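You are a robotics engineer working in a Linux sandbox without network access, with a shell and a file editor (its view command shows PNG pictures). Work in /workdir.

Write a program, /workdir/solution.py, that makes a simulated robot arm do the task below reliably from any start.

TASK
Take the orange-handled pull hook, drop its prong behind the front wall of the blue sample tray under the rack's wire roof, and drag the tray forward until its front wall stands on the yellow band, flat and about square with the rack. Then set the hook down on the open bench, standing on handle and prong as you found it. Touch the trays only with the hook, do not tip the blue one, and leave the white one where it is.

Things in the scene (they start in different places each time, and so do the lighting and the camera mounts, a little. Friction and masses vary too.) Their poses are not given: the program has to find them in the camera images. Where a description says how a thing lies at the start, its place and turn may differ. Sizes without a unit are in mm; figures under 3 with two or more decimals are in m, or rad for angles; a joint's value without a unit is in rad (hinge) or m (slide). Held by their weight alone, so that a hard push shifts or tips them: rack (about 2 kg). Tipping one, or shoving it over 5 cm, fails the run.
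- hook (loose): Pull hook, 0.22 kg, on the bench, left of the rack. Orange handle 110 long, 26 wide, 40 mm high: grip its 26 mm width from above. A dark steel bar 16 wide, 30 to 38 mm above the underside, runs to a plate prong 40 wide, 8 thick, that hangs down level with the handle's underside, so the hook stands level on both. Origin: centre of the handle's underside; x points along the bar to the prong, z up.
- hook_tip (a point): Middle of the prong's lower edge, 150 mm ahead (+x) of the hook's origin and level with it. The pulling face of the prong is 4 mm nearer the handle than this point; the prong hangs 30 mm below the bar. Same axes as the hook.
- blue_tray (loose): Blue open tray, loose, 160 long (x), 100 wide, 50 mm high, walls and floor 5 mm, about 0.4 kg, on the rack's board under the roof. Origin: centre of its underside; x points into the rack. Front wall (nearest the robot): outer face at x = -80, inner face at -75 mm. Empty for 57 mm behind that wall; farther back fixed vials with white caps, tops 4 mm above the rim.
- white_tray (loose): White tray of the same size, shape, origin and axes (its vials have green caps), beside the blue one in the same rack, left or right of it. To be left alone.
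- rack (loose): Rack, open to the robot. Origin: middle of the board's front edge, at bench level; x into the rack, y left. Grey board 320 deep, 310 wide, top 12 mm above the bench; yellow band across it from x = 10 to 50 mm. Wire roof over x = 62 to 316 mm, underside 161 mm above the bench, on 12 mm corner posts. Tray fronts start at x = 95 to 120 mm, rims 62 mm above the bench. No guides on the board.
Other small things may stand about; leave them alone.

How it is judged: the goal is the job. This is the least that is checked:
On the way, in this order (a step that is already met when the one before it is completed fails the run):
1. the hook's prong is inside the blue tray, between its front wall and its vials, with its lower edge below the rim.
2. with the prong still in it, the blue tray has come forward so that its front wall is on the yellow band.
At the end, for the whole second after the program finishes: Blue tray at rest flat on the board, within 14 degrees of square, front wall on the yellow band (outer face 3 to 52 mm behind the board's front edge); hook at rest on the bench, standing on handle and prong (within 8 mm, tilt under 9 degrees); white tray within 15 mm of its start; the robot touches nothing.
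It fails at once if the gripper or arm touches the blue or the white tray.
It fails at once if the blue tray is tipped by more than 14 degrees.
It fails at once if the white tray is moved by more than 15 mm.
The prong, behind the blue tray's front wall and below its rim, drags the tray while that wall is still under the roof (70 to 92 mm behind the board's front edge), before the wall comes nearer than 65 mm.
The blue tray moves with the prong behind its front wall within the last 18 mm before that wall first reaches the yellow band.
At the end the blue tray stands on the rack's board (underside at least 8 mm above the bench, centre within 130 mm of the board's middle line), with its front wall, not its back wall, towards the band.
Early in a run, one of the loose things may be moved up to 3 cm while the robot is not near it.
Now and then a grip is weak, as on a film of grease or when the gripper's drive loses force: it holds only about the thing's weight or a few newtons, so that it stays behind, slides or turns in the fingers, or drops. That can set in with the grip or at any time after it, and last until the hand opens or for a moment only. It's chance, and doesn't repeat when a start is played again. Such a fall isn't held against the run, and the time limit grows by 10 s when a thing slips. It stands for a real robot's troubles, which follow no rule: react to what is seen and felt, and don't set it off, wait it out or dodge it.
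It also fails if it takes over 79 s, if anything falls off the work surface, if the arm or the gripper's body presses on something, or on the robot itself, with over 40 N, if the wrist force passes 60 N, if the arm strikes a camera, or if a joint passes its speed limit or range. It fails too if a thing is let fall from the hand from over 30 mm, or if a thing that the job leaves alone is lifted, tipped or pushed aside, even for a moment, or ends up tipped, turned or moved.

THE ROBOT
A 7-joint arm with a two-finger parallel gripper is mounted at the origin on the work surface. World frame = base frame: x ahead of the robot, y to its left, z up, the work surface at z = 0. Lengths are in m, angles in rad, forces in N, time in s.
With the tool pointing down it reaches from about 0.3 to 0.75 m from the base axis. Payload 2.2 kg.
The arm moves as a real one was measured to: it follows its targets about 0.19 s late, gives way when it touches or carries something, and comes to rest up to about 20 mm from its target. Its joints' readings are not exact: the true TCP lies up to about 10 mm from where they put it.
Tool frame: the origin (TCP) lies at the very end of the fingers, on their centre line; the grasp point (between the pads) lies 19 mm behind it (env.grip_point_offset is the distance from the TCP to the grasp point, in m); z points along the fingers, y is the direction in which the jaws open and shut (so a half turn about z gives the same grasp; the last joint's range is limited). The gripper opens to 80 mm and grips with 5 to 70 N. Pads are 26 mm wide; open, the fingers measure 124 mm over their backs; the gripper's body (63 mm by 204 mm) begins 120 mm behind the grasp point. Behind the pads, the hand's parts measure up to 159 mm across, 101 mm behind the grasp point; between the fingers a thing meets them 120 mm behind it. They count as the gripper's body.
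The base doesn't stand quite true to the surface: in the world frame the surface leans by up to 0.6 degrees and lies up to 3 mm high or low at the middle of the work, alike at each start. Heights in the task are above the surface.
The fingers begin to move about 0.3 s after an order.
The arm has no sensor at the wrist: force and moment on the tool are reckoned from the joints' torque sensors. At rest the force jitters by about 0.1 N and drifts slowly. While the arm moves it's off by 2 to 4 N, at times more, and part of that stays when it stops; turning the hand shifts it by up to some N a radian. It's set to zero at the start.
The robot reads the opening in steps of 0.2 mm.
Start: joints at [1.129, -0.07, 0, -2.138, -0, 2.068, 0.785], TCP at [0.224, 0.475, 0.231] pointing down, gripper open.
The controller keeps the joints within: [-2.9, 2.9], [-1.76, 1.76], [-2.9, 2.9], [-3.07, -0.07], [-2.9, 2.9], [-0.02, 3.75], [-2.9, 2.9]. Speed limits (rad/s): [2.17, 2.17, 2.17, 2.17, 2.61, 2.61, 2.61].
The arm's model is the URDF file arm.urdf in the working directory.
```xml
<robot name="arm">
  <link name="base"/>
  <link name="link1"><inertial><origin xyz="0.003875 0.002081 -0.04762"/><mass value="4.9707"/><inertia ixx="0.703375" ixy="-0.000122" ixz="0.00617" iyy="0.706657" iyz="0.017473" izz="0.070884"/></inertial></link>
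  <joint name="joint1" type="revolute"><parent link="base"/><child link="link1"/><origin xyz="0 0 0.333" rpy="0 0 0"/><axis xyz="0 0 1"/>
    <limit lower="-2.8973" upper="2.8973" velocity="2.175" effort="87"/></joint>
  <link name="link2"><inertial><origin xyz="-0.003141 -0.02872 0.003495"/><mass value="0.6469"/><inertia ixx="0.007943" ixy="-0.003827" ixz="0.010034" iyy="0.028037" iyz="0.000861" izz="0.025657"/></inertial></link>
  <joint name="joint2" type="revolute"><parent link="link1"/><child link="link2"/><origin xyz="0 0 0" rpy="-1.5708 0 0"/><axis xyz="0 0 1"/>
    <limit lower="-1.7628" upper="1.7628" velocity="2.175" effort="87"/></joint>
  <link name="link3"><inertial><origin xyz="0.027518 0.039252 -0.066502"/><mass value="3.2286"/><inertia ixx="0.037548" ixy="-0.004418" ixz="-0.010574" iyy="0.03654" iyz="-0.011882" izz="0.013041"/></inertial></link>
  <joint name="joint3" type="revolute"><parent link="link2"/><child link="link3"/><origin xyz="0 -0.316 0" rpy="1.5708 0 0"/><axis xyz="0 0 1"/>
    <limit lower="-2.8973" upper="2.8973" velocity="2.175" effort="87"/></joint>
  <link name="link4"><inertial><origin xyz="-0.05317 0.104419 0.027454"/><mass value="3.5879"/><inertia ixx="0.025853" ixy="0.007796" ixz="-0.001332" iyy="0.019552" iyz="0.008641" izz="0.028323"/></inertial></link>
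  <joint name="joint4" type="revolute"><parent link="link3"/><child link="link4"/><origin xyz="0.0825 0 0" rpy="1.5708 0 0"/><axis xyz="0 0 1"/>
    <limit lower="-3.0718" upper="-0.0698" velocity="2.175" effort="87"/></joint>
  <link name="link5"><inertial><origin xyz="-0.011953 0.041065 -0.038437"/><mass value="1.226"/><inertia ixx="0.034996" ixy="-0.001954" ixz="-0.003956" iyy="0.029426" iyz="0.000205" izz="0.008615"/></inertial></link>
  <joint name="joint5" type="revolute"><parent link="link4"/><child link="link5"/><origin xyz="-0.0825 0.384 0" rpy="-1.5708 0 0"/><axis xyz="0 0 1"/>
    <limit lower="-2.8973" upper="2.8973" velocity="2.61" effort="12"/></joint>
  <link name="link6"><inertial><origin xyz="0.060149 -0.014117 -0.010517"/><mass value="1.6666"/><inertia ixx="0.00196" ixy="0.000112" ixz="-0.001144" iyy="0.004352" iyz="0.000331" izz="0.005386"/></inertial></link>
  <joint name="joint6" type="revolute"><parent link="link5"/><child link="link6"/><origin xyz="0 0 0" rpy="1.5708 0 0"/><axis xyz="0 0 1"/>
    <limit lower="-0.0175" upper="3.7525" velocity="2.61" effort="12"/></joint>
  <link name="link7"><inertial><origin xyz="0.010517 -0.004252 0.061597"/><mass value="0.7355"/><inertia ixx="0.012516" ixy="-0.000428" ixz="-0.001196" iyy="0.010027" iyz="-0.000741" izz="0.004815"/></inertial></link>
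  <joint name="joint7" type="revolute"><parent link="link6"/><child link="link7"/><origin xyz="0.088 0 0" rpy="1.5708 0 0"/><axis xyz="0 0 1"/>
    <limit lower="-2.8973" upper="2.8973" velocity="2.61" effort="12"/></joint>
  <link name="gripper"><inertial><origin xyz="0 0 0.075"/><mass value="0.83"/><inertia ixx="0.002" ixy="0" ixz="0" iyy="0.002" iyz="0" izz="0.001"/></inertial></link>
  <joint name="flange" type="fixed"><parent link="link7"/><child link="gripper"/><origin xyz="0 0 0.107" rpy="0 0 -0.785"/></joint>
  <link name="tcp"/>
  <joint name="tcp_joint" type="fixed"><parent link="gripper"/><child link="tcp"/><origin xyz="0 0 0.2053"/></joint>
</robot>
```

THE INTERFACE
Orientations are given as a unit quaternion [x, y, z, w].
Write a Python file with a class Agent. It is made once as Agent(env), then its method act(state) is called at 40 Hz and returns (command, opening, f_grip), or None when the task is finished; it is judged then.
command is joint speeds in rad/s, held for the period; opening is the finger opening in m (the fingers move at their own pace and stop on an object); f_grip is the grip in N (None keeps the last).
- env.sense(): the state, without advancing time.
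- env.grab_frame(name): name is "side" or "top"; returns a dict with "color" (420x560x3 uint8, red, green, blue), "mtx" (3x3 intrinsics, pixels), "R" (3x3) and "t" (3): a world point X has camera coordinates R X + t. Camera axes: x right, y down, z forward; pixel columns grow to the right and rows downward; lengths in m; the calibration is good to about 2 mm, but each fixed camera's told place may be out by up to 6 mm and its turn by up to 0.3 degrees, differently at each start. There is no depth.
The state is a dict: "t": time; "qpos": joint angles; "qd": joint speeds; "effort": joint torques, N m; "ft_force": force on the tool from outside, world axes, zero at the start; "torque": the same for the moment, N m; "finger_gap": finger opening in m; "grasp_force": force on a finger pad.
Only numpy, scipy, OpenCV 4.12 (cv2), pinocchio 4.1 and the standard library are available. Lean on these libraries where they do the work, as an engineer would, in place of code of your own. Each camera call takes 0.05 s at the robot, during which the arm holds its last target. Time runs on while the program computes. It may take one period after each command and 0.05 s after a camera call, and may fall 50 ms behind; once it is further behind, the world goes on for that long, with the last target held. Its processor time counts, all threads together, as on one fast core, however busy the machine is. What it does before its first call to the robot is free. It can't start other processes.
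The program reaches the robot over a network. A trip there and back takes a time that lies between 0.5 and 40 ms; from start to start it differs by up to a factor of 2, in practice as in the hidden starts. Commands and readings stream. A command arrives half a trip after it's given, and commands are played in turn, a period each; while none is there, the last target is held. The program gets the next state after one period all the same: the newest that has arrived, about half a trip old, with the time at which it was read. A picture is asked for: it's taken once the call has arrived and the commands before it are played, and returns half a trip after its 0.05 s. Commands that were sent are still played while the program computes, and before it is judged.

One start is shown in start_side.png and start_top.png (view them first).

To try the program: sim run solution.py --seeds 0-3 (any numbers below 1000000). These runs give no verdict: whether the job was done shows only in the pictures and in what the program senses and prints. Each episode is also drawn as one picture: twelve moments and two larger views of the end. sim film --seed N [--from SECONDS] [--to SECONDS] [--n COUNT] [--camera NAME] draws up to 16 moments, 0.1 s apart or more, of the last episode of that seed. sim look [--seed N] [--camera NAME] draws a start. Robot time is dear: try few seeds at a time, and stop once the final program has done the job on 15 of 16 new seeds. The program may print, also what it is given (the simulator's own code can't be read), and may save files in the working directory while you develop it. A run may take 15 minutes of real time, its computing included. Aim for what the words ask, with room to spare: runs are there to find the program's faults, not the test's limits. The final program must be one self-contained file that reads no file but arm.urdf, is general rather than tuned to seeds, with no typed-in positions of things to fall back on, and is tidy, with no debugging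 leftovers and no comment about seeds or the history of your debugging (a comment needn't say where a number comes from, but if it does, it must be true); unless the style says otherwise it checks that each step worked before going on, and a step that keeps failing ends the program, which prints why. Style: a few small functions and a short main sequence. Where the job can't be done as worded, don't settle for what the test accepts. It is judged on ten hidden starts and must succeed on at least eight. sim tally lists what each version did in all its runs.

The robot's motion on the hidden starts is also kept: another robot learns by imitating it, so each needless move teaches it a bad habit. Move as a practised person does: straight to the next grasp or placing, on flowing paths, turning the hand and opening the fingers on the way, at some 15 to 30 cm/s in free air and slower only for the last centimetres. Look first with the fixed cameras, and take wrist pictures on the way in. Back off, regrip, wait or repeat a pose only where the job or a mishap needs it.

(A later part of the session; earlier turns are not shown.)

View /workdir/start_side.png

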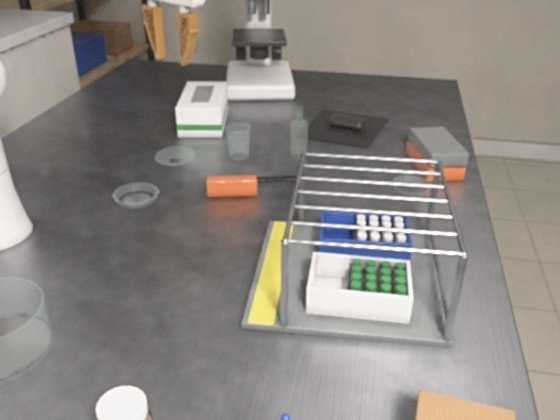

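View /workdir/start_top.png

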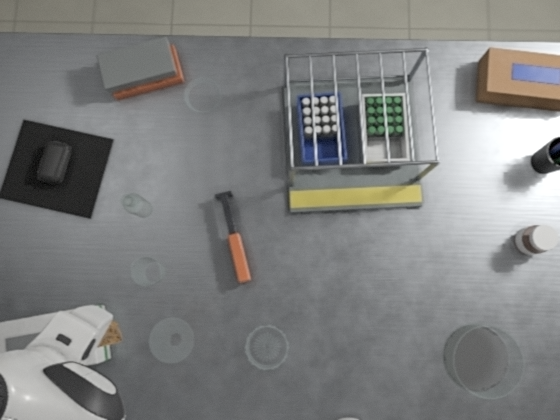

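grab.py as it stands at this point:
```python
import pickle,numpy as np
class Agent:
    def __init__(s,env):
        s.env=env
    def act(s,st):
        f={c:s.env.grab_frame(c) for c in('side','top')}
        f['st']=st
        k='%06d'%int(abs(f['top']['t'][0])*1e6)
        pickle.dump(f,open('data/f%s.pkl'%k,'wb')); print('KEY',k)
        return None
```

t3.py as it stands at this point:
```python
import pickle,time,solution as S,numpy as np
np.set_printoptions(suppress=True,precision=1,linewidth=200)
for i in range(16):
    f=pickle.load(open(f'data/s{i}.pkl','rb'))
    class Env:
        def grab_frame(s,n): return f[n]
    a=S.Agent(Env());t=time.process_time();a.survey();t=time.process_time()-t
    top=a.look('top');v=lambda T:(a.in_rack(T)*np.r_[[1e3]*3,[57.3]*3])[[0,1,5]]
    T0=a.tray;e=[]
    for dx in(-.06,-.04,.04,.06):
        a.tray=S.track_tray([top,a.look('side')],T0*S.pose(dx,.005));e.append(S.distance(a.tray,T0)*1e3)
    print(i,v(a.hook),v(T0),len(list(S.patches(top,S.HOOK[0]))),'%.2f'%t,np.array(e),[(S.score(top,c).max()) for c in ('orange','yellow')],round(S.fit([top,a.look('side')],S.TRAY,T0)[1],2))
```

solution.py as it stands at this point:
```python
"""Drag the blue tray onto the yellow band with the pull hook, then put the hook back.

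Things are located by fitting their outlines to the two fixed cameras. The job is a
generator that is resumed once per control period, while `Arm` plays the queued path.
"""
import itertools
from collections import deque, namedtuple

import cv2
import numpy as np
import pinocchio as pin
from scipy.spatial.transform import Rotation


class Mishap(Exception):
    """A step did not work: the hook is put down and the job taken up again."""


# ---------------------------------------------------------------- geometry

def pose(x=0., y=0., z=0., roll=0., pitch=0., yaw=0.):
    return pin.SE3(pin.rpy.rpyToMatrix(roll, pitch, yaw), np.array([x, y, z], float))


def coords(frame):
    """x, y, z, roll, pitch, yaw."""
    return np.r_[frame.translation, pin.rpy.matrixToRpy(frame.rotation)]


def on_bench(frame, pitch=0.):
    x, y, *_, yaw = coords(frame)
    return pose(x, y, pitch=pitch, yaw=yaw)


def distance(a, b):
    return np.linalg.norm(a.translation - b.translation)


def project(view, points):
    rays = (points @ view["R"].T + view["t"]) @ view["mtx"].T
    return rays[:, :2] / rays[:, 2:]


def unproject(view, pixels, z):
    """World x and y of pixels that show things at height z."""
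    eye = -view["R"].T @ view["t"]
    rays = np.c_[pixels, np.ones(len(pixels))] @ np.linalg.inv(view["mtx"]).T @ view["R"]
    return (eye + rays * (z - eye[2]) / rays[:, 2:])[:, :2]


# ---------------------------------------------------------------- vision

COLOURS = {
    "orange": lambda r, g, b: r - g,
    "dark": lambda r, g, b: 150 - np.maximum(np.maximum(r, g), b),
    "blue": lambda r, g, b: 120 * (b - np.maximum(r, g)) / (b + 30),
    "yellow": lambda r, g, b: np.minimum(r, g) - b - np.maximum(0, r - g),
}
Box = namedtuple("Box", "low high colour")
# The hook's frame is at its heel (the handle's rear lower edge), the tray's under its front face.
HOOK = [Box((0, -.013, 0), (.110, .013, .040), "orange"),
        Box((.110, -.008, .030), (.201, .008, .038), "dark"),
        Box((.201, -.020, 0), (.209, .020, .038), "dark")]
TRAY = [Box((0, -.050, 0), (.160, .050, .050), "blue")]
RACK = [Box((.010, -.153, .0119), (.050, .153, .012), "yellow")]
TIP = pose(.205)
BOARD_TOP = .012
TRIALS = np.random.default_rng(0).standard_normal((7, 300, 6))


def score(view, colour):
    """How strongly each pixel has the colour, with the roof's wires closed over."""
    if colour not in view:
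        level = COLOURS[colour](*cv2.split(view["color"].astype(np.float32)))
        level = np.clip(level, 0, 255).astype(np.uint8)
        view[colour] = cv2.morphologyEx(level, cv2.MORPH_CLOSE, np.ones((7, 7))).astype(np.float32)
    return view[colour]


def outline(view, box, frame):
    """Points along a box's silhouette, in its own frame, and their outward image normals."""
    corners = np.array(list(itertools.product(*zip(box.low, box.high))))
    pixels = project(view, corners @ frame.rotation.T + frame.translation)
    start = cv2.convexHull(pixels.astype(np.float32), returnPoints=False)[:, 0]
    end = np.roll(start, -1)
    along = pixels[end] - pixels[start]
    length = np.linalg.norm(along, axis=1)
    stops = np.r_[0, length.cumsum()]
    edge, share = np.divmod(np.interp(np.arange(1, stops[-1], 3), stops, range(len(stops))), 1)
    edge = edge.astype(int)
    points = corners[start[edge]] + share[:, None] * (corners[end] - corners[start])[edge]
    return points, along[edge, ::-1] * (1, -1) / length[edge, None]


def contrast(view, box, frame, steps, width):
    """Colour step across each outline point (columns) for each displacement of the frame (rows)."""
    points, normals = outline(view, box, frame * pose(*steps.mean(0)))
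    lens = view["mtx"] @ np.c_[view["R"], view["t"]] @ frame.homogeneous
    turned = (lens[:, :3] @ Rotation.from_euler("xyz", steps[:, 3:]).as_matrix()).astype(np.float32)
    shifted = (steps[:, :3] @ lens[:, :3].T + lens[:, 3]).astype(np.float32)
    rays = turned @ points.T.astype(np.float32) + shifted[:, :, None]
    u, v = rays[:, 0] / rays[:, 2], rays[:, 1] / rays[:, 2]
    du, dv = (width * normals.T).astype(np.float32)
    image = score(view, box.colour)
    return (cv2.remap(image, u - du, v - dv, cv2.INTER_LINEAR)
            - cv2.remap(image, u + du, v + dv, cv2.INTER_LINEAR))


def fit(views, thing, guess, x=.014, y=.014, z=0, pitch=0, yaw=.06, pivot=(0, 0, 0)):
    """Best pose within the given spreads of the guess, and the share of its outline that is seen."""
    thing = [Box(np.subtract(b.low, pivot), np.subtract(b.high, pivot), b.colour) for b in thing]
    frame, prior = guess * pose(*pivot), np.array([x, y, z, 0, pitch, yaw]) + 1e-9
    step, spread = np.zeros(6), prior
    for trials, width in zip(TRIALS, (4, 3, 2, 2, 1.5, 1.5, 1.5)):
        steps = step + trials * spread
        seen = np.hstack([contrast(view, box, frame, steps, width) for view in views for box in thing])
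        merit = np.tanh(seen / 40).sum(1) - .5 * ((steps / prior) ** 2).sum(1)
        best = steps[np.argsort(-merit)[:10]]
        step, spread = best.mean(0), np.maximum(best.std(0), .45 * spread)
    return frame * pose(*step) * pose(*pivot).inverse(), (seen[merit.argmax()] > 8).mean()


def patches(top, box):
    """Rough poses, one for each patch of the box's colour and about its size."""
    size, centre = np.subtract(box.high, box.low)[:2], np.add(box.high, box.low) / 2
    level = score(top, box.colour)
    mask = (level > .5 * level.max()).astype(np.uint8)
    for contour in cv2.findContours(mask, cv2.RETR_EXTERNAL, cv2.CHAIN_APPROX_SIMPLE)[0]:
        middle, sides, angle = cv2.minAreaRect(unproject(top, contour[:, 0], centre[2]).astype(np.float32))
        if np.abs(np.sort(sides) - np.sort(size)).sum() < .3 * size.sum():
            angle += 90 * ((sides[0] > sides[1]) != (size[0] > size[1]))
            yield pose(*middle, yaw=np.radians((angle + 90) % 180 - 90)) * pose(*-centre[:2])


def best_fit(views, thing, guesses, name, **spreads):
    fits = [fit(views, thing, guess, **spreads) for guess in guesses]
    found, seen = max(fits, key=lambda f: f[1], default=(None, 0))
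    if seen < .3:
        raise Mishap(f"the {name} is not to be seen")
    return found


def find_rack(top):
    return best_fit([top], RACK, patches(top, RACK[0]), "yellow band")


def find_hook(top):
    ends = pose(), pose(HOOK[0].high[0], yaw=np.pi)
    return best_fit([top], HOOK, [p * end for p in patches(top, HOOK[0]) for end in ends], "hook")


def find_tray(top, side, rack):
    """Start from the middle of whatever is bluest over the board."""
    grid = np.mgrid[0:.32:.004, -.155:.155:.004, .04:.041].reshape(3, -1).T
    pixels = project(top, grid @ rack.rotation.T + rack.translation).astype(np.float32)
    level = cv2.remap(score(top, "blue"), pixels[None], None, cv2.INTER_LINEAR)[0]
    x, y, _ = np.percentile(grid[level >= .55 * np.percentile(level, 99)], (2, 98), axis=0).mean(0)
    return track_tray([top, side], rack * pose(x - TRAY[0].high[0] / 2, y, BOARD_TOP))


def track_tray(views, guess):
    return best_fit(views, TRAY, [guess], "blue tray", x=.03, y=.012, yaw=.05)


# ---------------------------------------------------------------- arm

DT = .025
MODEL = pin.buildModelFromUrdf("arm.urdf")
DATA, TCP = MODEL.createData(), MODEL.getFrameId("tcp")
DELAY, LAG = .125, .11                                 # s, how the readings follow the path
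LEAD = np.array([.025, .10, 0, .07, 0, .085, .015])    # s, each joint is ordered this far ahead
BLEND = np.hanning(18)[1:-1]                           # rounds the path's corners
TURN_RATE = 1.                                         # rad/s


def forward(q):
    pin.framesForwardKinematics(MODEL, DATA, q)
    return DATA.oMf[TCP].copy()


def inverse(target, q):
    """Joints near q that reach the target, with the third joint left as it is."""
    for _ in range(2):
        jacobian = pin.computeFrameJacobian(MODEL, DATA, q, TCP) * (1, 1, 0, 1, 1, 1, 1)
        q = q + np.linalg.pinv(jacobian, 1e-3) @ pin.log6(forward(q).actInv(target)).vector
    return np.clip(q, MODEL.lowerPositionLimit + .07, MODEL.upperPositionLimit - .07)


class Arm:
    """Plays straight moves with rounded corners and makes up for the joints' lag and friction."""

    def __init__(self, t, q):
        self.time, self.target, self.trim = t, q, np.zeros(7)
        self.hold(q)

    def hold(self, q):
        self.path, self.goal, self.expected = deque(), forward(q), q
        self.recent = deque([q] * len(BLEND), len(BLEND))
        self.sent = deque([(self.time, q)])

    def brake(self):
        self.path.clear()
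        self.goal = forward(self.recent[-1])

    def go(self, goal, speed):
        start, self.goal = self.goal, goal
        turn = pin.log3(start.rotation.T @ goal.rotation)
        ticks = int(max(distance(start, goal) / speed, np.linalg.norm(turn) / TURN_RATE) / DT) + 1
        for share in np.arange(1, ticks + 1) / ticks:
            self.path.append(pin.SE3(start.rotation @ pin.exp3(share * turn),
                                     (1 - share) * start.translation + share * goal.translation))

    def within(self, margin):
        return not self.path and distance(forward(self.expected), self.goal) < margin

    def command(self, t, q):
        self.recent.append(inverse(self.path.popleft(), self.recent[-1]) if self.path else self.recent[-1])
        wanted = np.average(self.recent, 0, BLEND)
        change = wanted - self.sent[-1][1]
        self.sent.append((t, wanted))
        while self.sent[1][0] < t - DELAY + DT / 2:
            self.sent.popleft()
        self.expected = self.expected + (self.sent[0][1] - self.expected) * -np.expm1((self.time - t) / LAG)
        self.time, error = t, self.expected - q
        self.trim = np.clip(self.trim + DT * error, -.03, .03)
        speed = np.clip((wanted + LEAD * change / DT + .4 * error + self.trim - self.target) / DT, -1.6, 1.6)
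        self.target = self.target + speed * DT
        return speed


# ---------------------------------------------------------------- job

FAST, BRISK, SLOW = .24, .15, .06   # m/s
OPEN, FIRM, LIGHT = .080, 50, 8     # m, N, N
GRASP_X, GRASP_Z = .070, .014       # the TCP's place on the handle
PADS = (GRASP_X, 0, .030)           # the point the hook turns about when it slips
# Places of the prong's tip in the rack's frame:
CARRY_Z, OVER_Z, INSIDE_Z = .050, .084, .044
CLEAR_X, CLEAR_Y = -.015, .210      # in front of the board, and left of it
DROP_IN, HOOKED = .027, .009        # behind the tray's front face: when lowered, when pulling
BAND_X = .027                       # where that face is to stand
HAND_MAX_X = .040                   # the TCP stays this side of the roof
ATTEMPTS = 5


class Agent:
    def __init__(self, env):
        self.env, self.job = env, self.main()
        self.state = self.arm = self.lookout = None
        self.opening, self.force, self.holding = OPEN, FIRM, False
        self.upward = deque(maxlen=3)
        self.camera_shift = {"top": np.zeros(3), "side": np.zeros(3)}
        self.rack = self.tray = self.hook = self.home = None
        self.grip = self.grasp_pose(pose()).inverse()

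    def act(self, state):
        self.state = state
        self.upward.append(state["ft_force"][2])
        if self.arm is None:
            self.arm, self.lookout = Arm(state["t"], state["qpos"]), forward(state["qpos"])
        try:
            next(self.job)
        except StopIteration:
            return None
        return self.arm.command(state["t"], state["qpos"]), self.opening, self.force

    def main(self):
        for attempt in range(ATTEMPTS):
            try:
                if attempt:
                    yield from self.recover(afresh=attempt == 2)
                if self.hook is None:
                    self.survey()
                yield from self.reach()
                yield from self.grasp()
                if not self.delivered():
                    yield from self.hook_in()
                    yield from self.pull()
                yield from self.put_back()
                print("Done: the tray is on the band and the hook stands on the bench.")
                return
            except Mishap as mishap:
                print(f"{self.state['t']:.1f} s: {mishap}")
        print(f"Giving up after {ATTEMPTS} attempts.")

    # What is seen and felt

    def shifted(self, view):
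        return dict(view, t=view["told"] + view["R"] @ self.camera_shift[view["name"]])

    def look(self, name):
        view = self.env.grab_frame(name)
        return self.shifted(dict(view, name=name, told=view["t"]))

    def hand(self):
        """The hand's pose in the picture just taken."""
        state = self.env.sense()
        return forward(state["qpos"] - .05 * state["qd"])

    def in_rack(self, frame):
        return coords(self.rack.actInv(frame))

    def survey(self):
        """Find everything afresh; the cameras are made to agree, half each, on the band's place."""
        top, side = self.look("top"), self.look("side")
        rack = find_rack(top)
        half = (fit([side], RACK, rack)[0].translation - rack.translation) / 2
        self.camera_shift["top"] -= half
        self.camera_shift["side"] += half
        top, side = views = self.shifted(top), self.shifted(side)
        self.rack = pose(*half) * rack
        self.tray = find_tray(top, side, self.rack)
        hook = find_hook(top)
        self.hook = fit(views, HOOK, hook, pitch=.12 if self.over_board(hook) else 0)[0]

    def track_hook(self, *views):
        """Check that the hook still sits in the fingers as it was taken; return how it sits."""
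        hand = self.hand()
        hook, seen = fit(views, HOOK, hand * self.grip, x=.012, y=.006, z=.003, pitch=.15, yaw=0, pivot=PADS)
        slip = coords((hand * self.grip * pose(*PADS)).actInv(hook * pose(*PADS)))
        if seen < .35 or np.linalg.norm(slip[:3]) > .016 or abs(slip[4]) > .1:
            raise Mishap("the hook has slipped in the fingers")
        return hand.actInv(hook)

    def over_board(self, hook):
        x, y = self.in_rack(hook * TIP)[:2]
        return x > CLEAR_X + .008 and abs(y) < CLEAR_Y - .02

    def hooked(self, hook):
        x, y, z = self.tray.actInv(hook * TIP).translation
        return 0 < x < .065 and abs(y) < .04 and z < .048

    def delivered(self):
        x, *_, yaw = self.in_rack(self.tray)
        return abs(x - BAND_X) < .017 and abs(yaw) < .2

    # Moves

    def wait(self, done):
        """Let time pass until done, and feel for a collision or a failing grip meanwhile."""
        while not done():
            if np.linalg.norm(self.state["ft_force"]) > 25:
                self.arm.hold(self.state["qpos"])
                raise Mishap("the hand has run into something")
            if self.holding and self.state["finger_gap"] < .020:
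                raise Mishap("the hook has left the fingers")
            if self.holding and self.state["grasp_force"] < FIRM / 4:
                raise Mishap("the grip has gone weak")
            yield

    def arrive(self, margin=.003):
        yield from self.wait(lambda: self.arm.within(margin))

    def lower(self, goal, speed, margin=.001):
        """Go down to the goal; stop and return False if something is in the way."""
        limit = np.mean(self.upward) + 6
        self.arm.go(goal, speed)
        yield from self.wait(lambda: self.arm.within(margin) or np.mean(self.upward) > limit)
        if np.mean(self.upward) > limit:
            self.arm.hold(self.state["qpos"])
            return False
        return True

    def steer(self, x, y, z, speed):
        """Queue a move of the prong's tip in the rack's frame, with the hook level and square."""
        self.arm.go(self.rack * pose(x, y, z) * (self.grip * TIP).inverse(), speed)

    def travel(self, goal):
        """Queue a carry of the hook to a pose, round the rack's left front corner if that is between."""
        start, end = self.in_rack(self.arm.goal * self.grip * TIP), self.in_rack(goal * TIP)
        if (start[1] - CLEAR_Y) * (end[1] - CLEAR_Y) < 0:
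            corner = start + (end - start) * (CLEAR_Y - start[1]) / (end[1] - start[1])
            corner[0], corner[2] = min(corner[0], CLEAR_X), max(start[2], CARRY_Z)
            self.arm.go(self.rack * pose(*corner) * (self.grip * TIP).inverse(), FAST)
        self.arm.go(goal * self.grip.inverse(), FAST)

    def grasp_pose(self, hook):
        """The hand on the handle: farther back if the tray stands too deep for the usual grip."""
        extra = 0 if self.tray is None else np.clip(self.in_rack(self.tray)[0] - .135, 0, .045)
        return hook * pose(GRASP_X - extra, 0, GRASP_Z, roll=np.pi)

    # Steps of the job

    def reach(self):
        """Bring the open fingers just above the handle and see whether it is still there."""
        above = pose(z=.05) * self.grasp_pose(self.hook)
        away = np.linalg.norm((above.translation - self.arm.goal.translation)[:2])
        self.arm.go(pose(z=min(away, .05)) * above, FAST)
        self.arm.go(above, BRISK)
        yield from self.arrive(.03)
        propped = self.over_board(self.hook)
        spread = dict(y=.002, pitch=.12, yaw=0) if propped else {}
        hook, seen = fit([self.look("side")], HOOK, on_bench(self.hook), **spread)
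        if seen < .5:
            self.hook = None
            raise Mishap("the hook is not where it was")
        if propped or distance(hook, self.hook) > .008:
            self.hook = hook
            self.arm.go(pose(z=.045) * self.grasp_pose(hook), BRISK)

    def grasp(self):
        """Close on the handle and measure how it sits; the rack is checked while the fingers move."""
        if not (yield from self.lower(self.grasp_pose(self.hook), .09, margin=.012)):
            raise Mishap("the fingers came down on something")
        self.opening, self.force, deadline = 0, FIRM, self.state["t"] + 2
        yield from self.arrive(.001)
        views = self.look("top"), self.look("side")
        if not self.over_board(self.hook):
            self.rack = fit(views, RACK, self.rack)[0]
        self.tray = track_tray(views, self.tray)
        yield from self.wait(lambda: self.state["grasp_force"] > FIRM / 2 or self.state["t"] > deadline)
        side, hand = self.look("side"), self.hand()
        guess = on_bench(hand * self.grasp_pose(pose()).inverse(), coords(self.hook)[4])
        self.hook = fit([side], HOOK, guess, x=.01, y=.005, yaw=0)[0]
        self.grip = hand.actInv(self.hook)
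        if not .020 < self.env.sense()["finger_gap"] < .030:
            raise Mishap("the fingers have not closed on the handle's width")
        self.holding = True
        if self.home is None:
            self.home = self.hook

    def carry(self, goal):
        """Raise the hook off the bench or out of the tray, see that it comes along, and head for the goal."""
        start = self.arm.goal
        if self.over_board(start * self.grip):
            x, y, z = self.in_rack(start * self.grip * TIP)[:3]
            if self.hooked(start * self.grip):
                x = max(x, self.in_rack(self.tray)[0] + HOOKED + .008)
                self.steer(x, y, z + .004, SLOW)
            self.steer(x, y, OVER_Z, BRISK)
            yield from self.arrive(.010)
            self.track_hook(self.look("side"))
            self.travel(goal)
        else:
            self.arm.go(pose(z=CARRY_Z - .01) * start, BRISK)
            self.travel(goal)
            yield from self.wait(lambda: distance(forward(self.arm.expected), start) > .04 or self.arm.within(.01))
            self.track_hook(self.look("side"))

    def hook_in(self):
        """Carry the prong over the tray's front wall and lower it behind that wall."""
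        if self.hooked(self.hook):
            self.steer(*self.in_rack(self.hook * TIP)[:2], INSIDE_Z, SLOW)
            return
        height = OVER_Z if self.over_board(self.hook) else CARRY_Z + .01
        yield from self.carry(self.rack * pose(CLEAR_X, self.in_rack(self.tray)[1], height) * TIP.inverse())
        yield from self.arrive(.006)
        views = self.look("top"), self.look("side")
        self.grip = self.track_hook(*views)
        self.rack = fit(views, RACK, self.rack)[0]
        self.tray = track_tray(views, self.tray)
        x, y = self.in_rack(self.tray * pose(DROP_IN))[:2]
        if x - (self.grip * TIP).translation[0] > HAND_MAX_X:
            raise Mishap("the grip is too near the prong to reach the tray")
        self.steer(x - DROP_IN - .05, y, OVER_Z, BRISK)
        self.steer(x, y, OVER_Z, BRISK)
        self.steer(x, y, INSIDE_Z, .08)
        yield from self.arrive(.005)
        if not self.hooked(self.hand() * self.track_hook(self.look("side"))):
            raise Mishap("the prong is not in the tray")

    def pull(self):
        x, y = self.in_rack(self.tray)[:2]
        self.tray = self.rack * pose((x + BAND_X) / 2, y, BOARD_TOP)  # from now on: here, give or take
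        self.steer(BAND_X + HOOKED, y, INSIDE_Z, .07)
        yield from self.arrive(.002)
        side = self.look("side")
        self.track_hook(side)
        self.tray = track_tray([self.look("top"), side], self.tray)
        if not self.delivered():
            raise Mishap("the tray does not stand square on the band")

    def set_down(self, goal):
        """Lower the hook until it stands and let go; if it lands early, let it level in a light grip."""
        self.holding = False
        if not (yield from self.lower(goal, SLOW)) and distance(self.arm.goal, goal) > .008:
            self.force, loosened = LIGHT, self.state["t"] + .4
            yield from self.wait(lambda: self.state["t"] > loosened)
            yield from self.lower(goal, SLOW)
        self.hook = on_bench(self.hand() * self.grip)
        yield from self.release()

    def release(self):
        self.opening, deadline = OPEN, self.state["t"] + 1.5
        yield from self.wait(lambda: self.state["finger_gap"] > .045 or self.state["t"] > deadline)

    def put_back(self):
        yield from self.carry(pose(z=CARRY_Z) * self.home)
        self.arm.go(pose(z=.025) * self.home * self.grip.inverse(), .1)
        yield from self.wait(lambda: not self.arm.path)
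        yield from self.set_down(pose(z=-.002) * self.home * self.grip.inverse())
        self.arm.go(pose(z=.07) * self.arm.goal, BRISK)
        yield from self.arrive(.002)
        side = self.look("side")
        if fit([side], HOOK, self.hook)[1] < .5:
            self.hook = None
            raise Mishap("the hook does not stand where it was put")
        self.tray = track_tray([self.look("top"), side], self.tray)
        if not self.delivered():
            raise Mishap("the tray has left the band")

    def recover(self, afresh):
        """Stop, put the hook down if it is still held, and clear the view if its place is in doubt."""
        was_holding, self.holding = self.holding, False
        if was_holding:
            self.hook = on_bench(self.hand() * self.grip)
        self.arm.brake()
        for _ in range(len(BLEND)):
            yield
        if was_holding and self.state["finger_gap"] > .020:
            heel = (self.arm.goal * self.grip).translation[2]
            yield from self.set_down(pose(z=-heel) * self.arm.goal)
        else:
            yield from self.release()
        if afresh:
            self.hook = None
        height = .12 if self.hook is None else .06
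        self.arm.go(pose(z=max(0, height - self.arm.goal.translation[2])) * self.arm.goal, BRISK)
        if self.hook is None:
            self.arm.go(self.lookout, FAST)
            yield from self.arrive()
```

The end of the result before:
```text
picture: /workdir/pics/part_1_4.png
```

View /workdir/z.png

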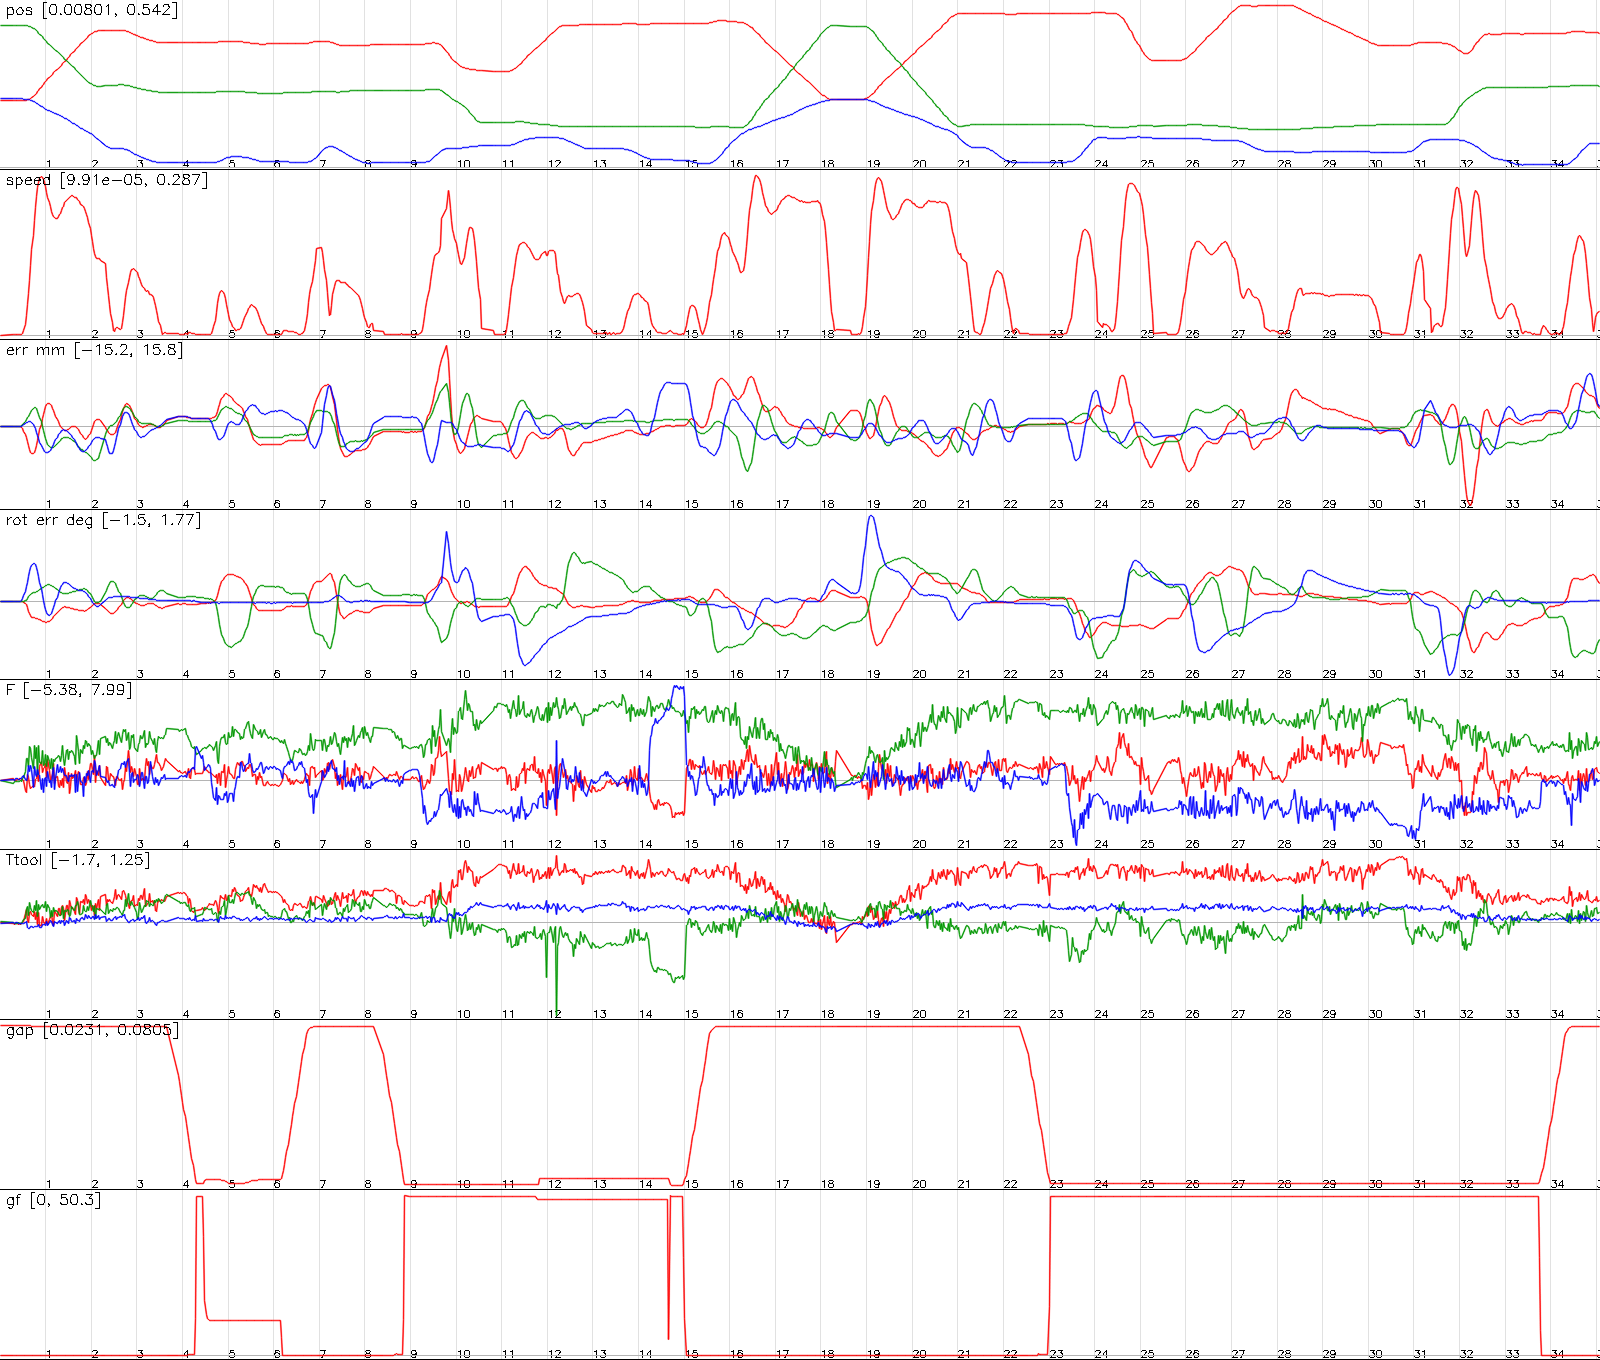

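```bash
cd /workdir; python3 - <<'E'
s=open('solution.py').read()
def rep(a,b):
    global s
    assert s.count(a)==1,a
    s=s.replace(a,b)
rep("afresh=attempt == 2","afresh=attempt > 1 and not self.holding")
rep('''        if afresh:
            self.hook = None
''','')
rep('''            self.hook = on_bench(self.hand() * self.grip)
        self.arm.brake()''','''            self.hook = on_bench(self.hand() * self.grip)
        elif afresh:
            self.hook = None
        self.arm.brake()''')
rep("afresh=attempt > 1 and not self.holding","afresh=attempt > 1")
rep("< FIRM / 4","< FIRM / 2")
rep("abs(x - BAND_X) < .017","abs(x - BAND_X) < .019")
rep(".050, .084, .044",".050, .082, .044")
rep('''"the fingers have not closed on the handle's width"''','''"the fingers have not closed on the handle's width (missed, or the hook is on its side)"''')
open('solution.py','w').write(s)
E
sim run grab.py --seeds 16-47 | grep -E "seed|KEY" | awk '/^seed/{s=$2; sub(":","",s)} /KEY/{print "mv data/f"$2".pkl data/s"s".pkl"}' | sh
sed -i 's/range(16)/range(16,48)/' t3.py; OMP_NUM_THREADS=1 python3 t3.py | sed 's/np.float32//g'
python3 - <<'E'
import pickle,cv2,numpy as np
ims=[pickle.load(open(f'data/s{i}.pkl','rb'))['top']['color'][40:400,80:500,::-1] for i in range(16,48)];ims+=[ims[0]*0]*4
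cv2.imwrite('z.png',cv2.resize(np.vstack([np.hstack(ims[6*r:6*r+6]) for r in range(6)]),None,fx=.8,fy=.8,interpolation=cv2.INTER_AREA))
E
```

View /workdir/z.png

```text
16 [-141.2  304.9   20.8] [96.8 88.4  1.2] 1 0.26 [0.3 1.6 0.2 0.4] [(73.0), (66.0)] 0.54
17 [-127.4  369.9   13.3] [100.3 -73.7   0.5] 1 0.24 [0.1 0.2 0.1 0.2] [(62.0), (46.0)] 0.79
18 [-143.2  274.7   41.1] [121.8 -69.7  -0.4] 1 0.26 [0.2 0.1 0.1 0.1] [(75.0), (66.0)] 0.9
19 [-157.8  431.4   30.9] [102.7 -70.8  -0.1] 1 0.23 [0.2 0.2 0.3 0.2] [(54.0), (32.0)] 0.98
20 [-113.8  340.1   27.8] [105.9 -81.    2.4] 1 0.24 [0.3 0.3 0.3 0.3] [(56.0), (47.0)] 0.86
21 [-146.1  207.2   11.9] [110.8 -63.9  -2. ] 1 0.24 [0.6 0.5 0.2 0.5] [(55.0), (36.0)] 0.85
22 [-120.7  262.4    7.6] [109.6 -68.5   1.1] 1 0.23 [0.1 0.2 0.2 0.1] [(62.0), (47.0)] 1.0
23 [-180.1  268.8   11.8] [114.4  63.7   0.5] 1 0.24 [0.8 0.1 0.  0. ] [(62.0), (43.0)] 0.55
24 [-146.5  297.4    8.1] [113.   73.7  -0.7] 1 0.24 [0.1 0.2 0.2 0.2] [(60.0), (48.0)] 0.66
25 [-129.2  251.    15.9] [101.7  67.4   1.9] 1 0.22 [0.4 0.1 0.1 0.4] [(73.0), (41.0)] 0.6
26 [-86.1 298.9  15.9] [117.  -70.6  -1.1] 1 0.22 [0.6 0.5 0.7 0.5] [(59.0), (69.0)] 0.98
27 [-194.1  286.8   30.2] [102.7  71.6  -1. ] 1 0.24 [1.2 2.1 0.6 1. ] [(62.0), (58.0)] 0.47
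28 [-241.3  171.2    9.3] [107.8  76.8   0.8] 1 0.23 [0.3 0.3 0.1 0.1] [(63.0), (39.0)] 0.73
29 [-99.  230.6  28.2] [97.4 71.6 -0.3] 1 0.22 [1.6 1.5 0.8 0.5] [(68.0), (64.0)] 0.64
30 [-180.5  306.5   13.2] [116.1 -64.7  -2.1] 1 0.24 [0.4 0.3 0.4 0.5] [(67.0), (71.0)] 0.97
31 [-133.6  337.1   -3.8] [120.2  59.9   1. ] 1 0.25 [25.7  0.1  0.2  0.6] [(66.0), (43.0)] 0.54
32 [-188.1  312.8   14.2] [114.4 -68.5   0.7] 1 0.28 [0.1 0.1 0.  0. ] [(60.0), (54.0)] 1.0
33 [-118.1  359.1   46.3] [101.4  66.1   2.1] 1 0.22 [1.4 0.9 1.2 1.1] [(68.0), (58.0)] 0.56
34 [-107.6  169.1   20.5] [108.1 -74.2   1.6] 1 0.22 [0.1 0.1 0.2 0.1] [(55.0), (43.0)] 0.89
35 [-216.4  354.3    1.6] [ 97.7 -82.5   1.9] 1 0.21 [0.4 0.3 0.3 0.3] [(67.0), (55.0)] 0.84
36 [-154.4  273.2   17.2] [104.6  63.2   1.8] 1 0.21 [0.6 0.3 0.3 0.1] [(49.0), (47.0)] 0.74
37 [-190.6  369.8    7.3] [99.6 70.1 -1.1] 1 0.23 [2.  2.6 2.2 2.2] [(63.0), (70.0)] 0.57
38 [-91.8 248.3  12.9] [120.9 -77.8   0.2] 1 0.22 [0.1 0.4 0.2 0.2] [(65.0), (62.0)] 0.9
39 [-224.6  312.9   25.2] [110.2 -67.8  -2. ] 1 0.21 [0.4 0.3 0.4 0.3] [(62.0), (34.0)] 0.97
40 [-132.4  274.1    4.7] [112.4 -67.3  -1.2] 1 0.21 [0.3 0.3 0.3 0.2] [(66.0), (72.0)] 0.95
41 [-152.7  292.5   32.6] [118.4 -75.7   0.9] 1 0.23 [0.2 0.2 0.1 0.1] [(52.0), (42.0)] 0.85
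42 [-173.3  437.2   28.1] [103.3  74.8   0.7] 1 0.25 [0.3 0.2 0.2 0.1] [(66.0), (43.0)] 0.54
43 [-130.4  345.7    4.4] [107.7  71.3  -1.4] 1 0.24 [16.  16.3  0.7 16.3] [(58.0), (50.0)] 0.58
44 [-28.8 208.1  20.1] [112.7  72.6  -0.1] 1 0.25 [0.5 0.4 0.4 0.2] [(66.0), (55.0)] 0.7
45 [-141.7  215.    26.2] [107.8 -69.1  -0.1] 1 0.25 [0.1 0.2 0.2 0.2] [(69.0), (44.0)] 0.86
46 [-285.8  403.4   14.4] [110.5  69.5   0.6] 1 0.24 [0.3 0.4 0.2 0.3] [(69.0), (62.0)] 0.64
47 [-186.4  221.3   23.6] [108.1  71.4   0.7] 1 0.22 [0.1 0.2 0.1 0.1] [(61.0), (42.0)] 0.62
```

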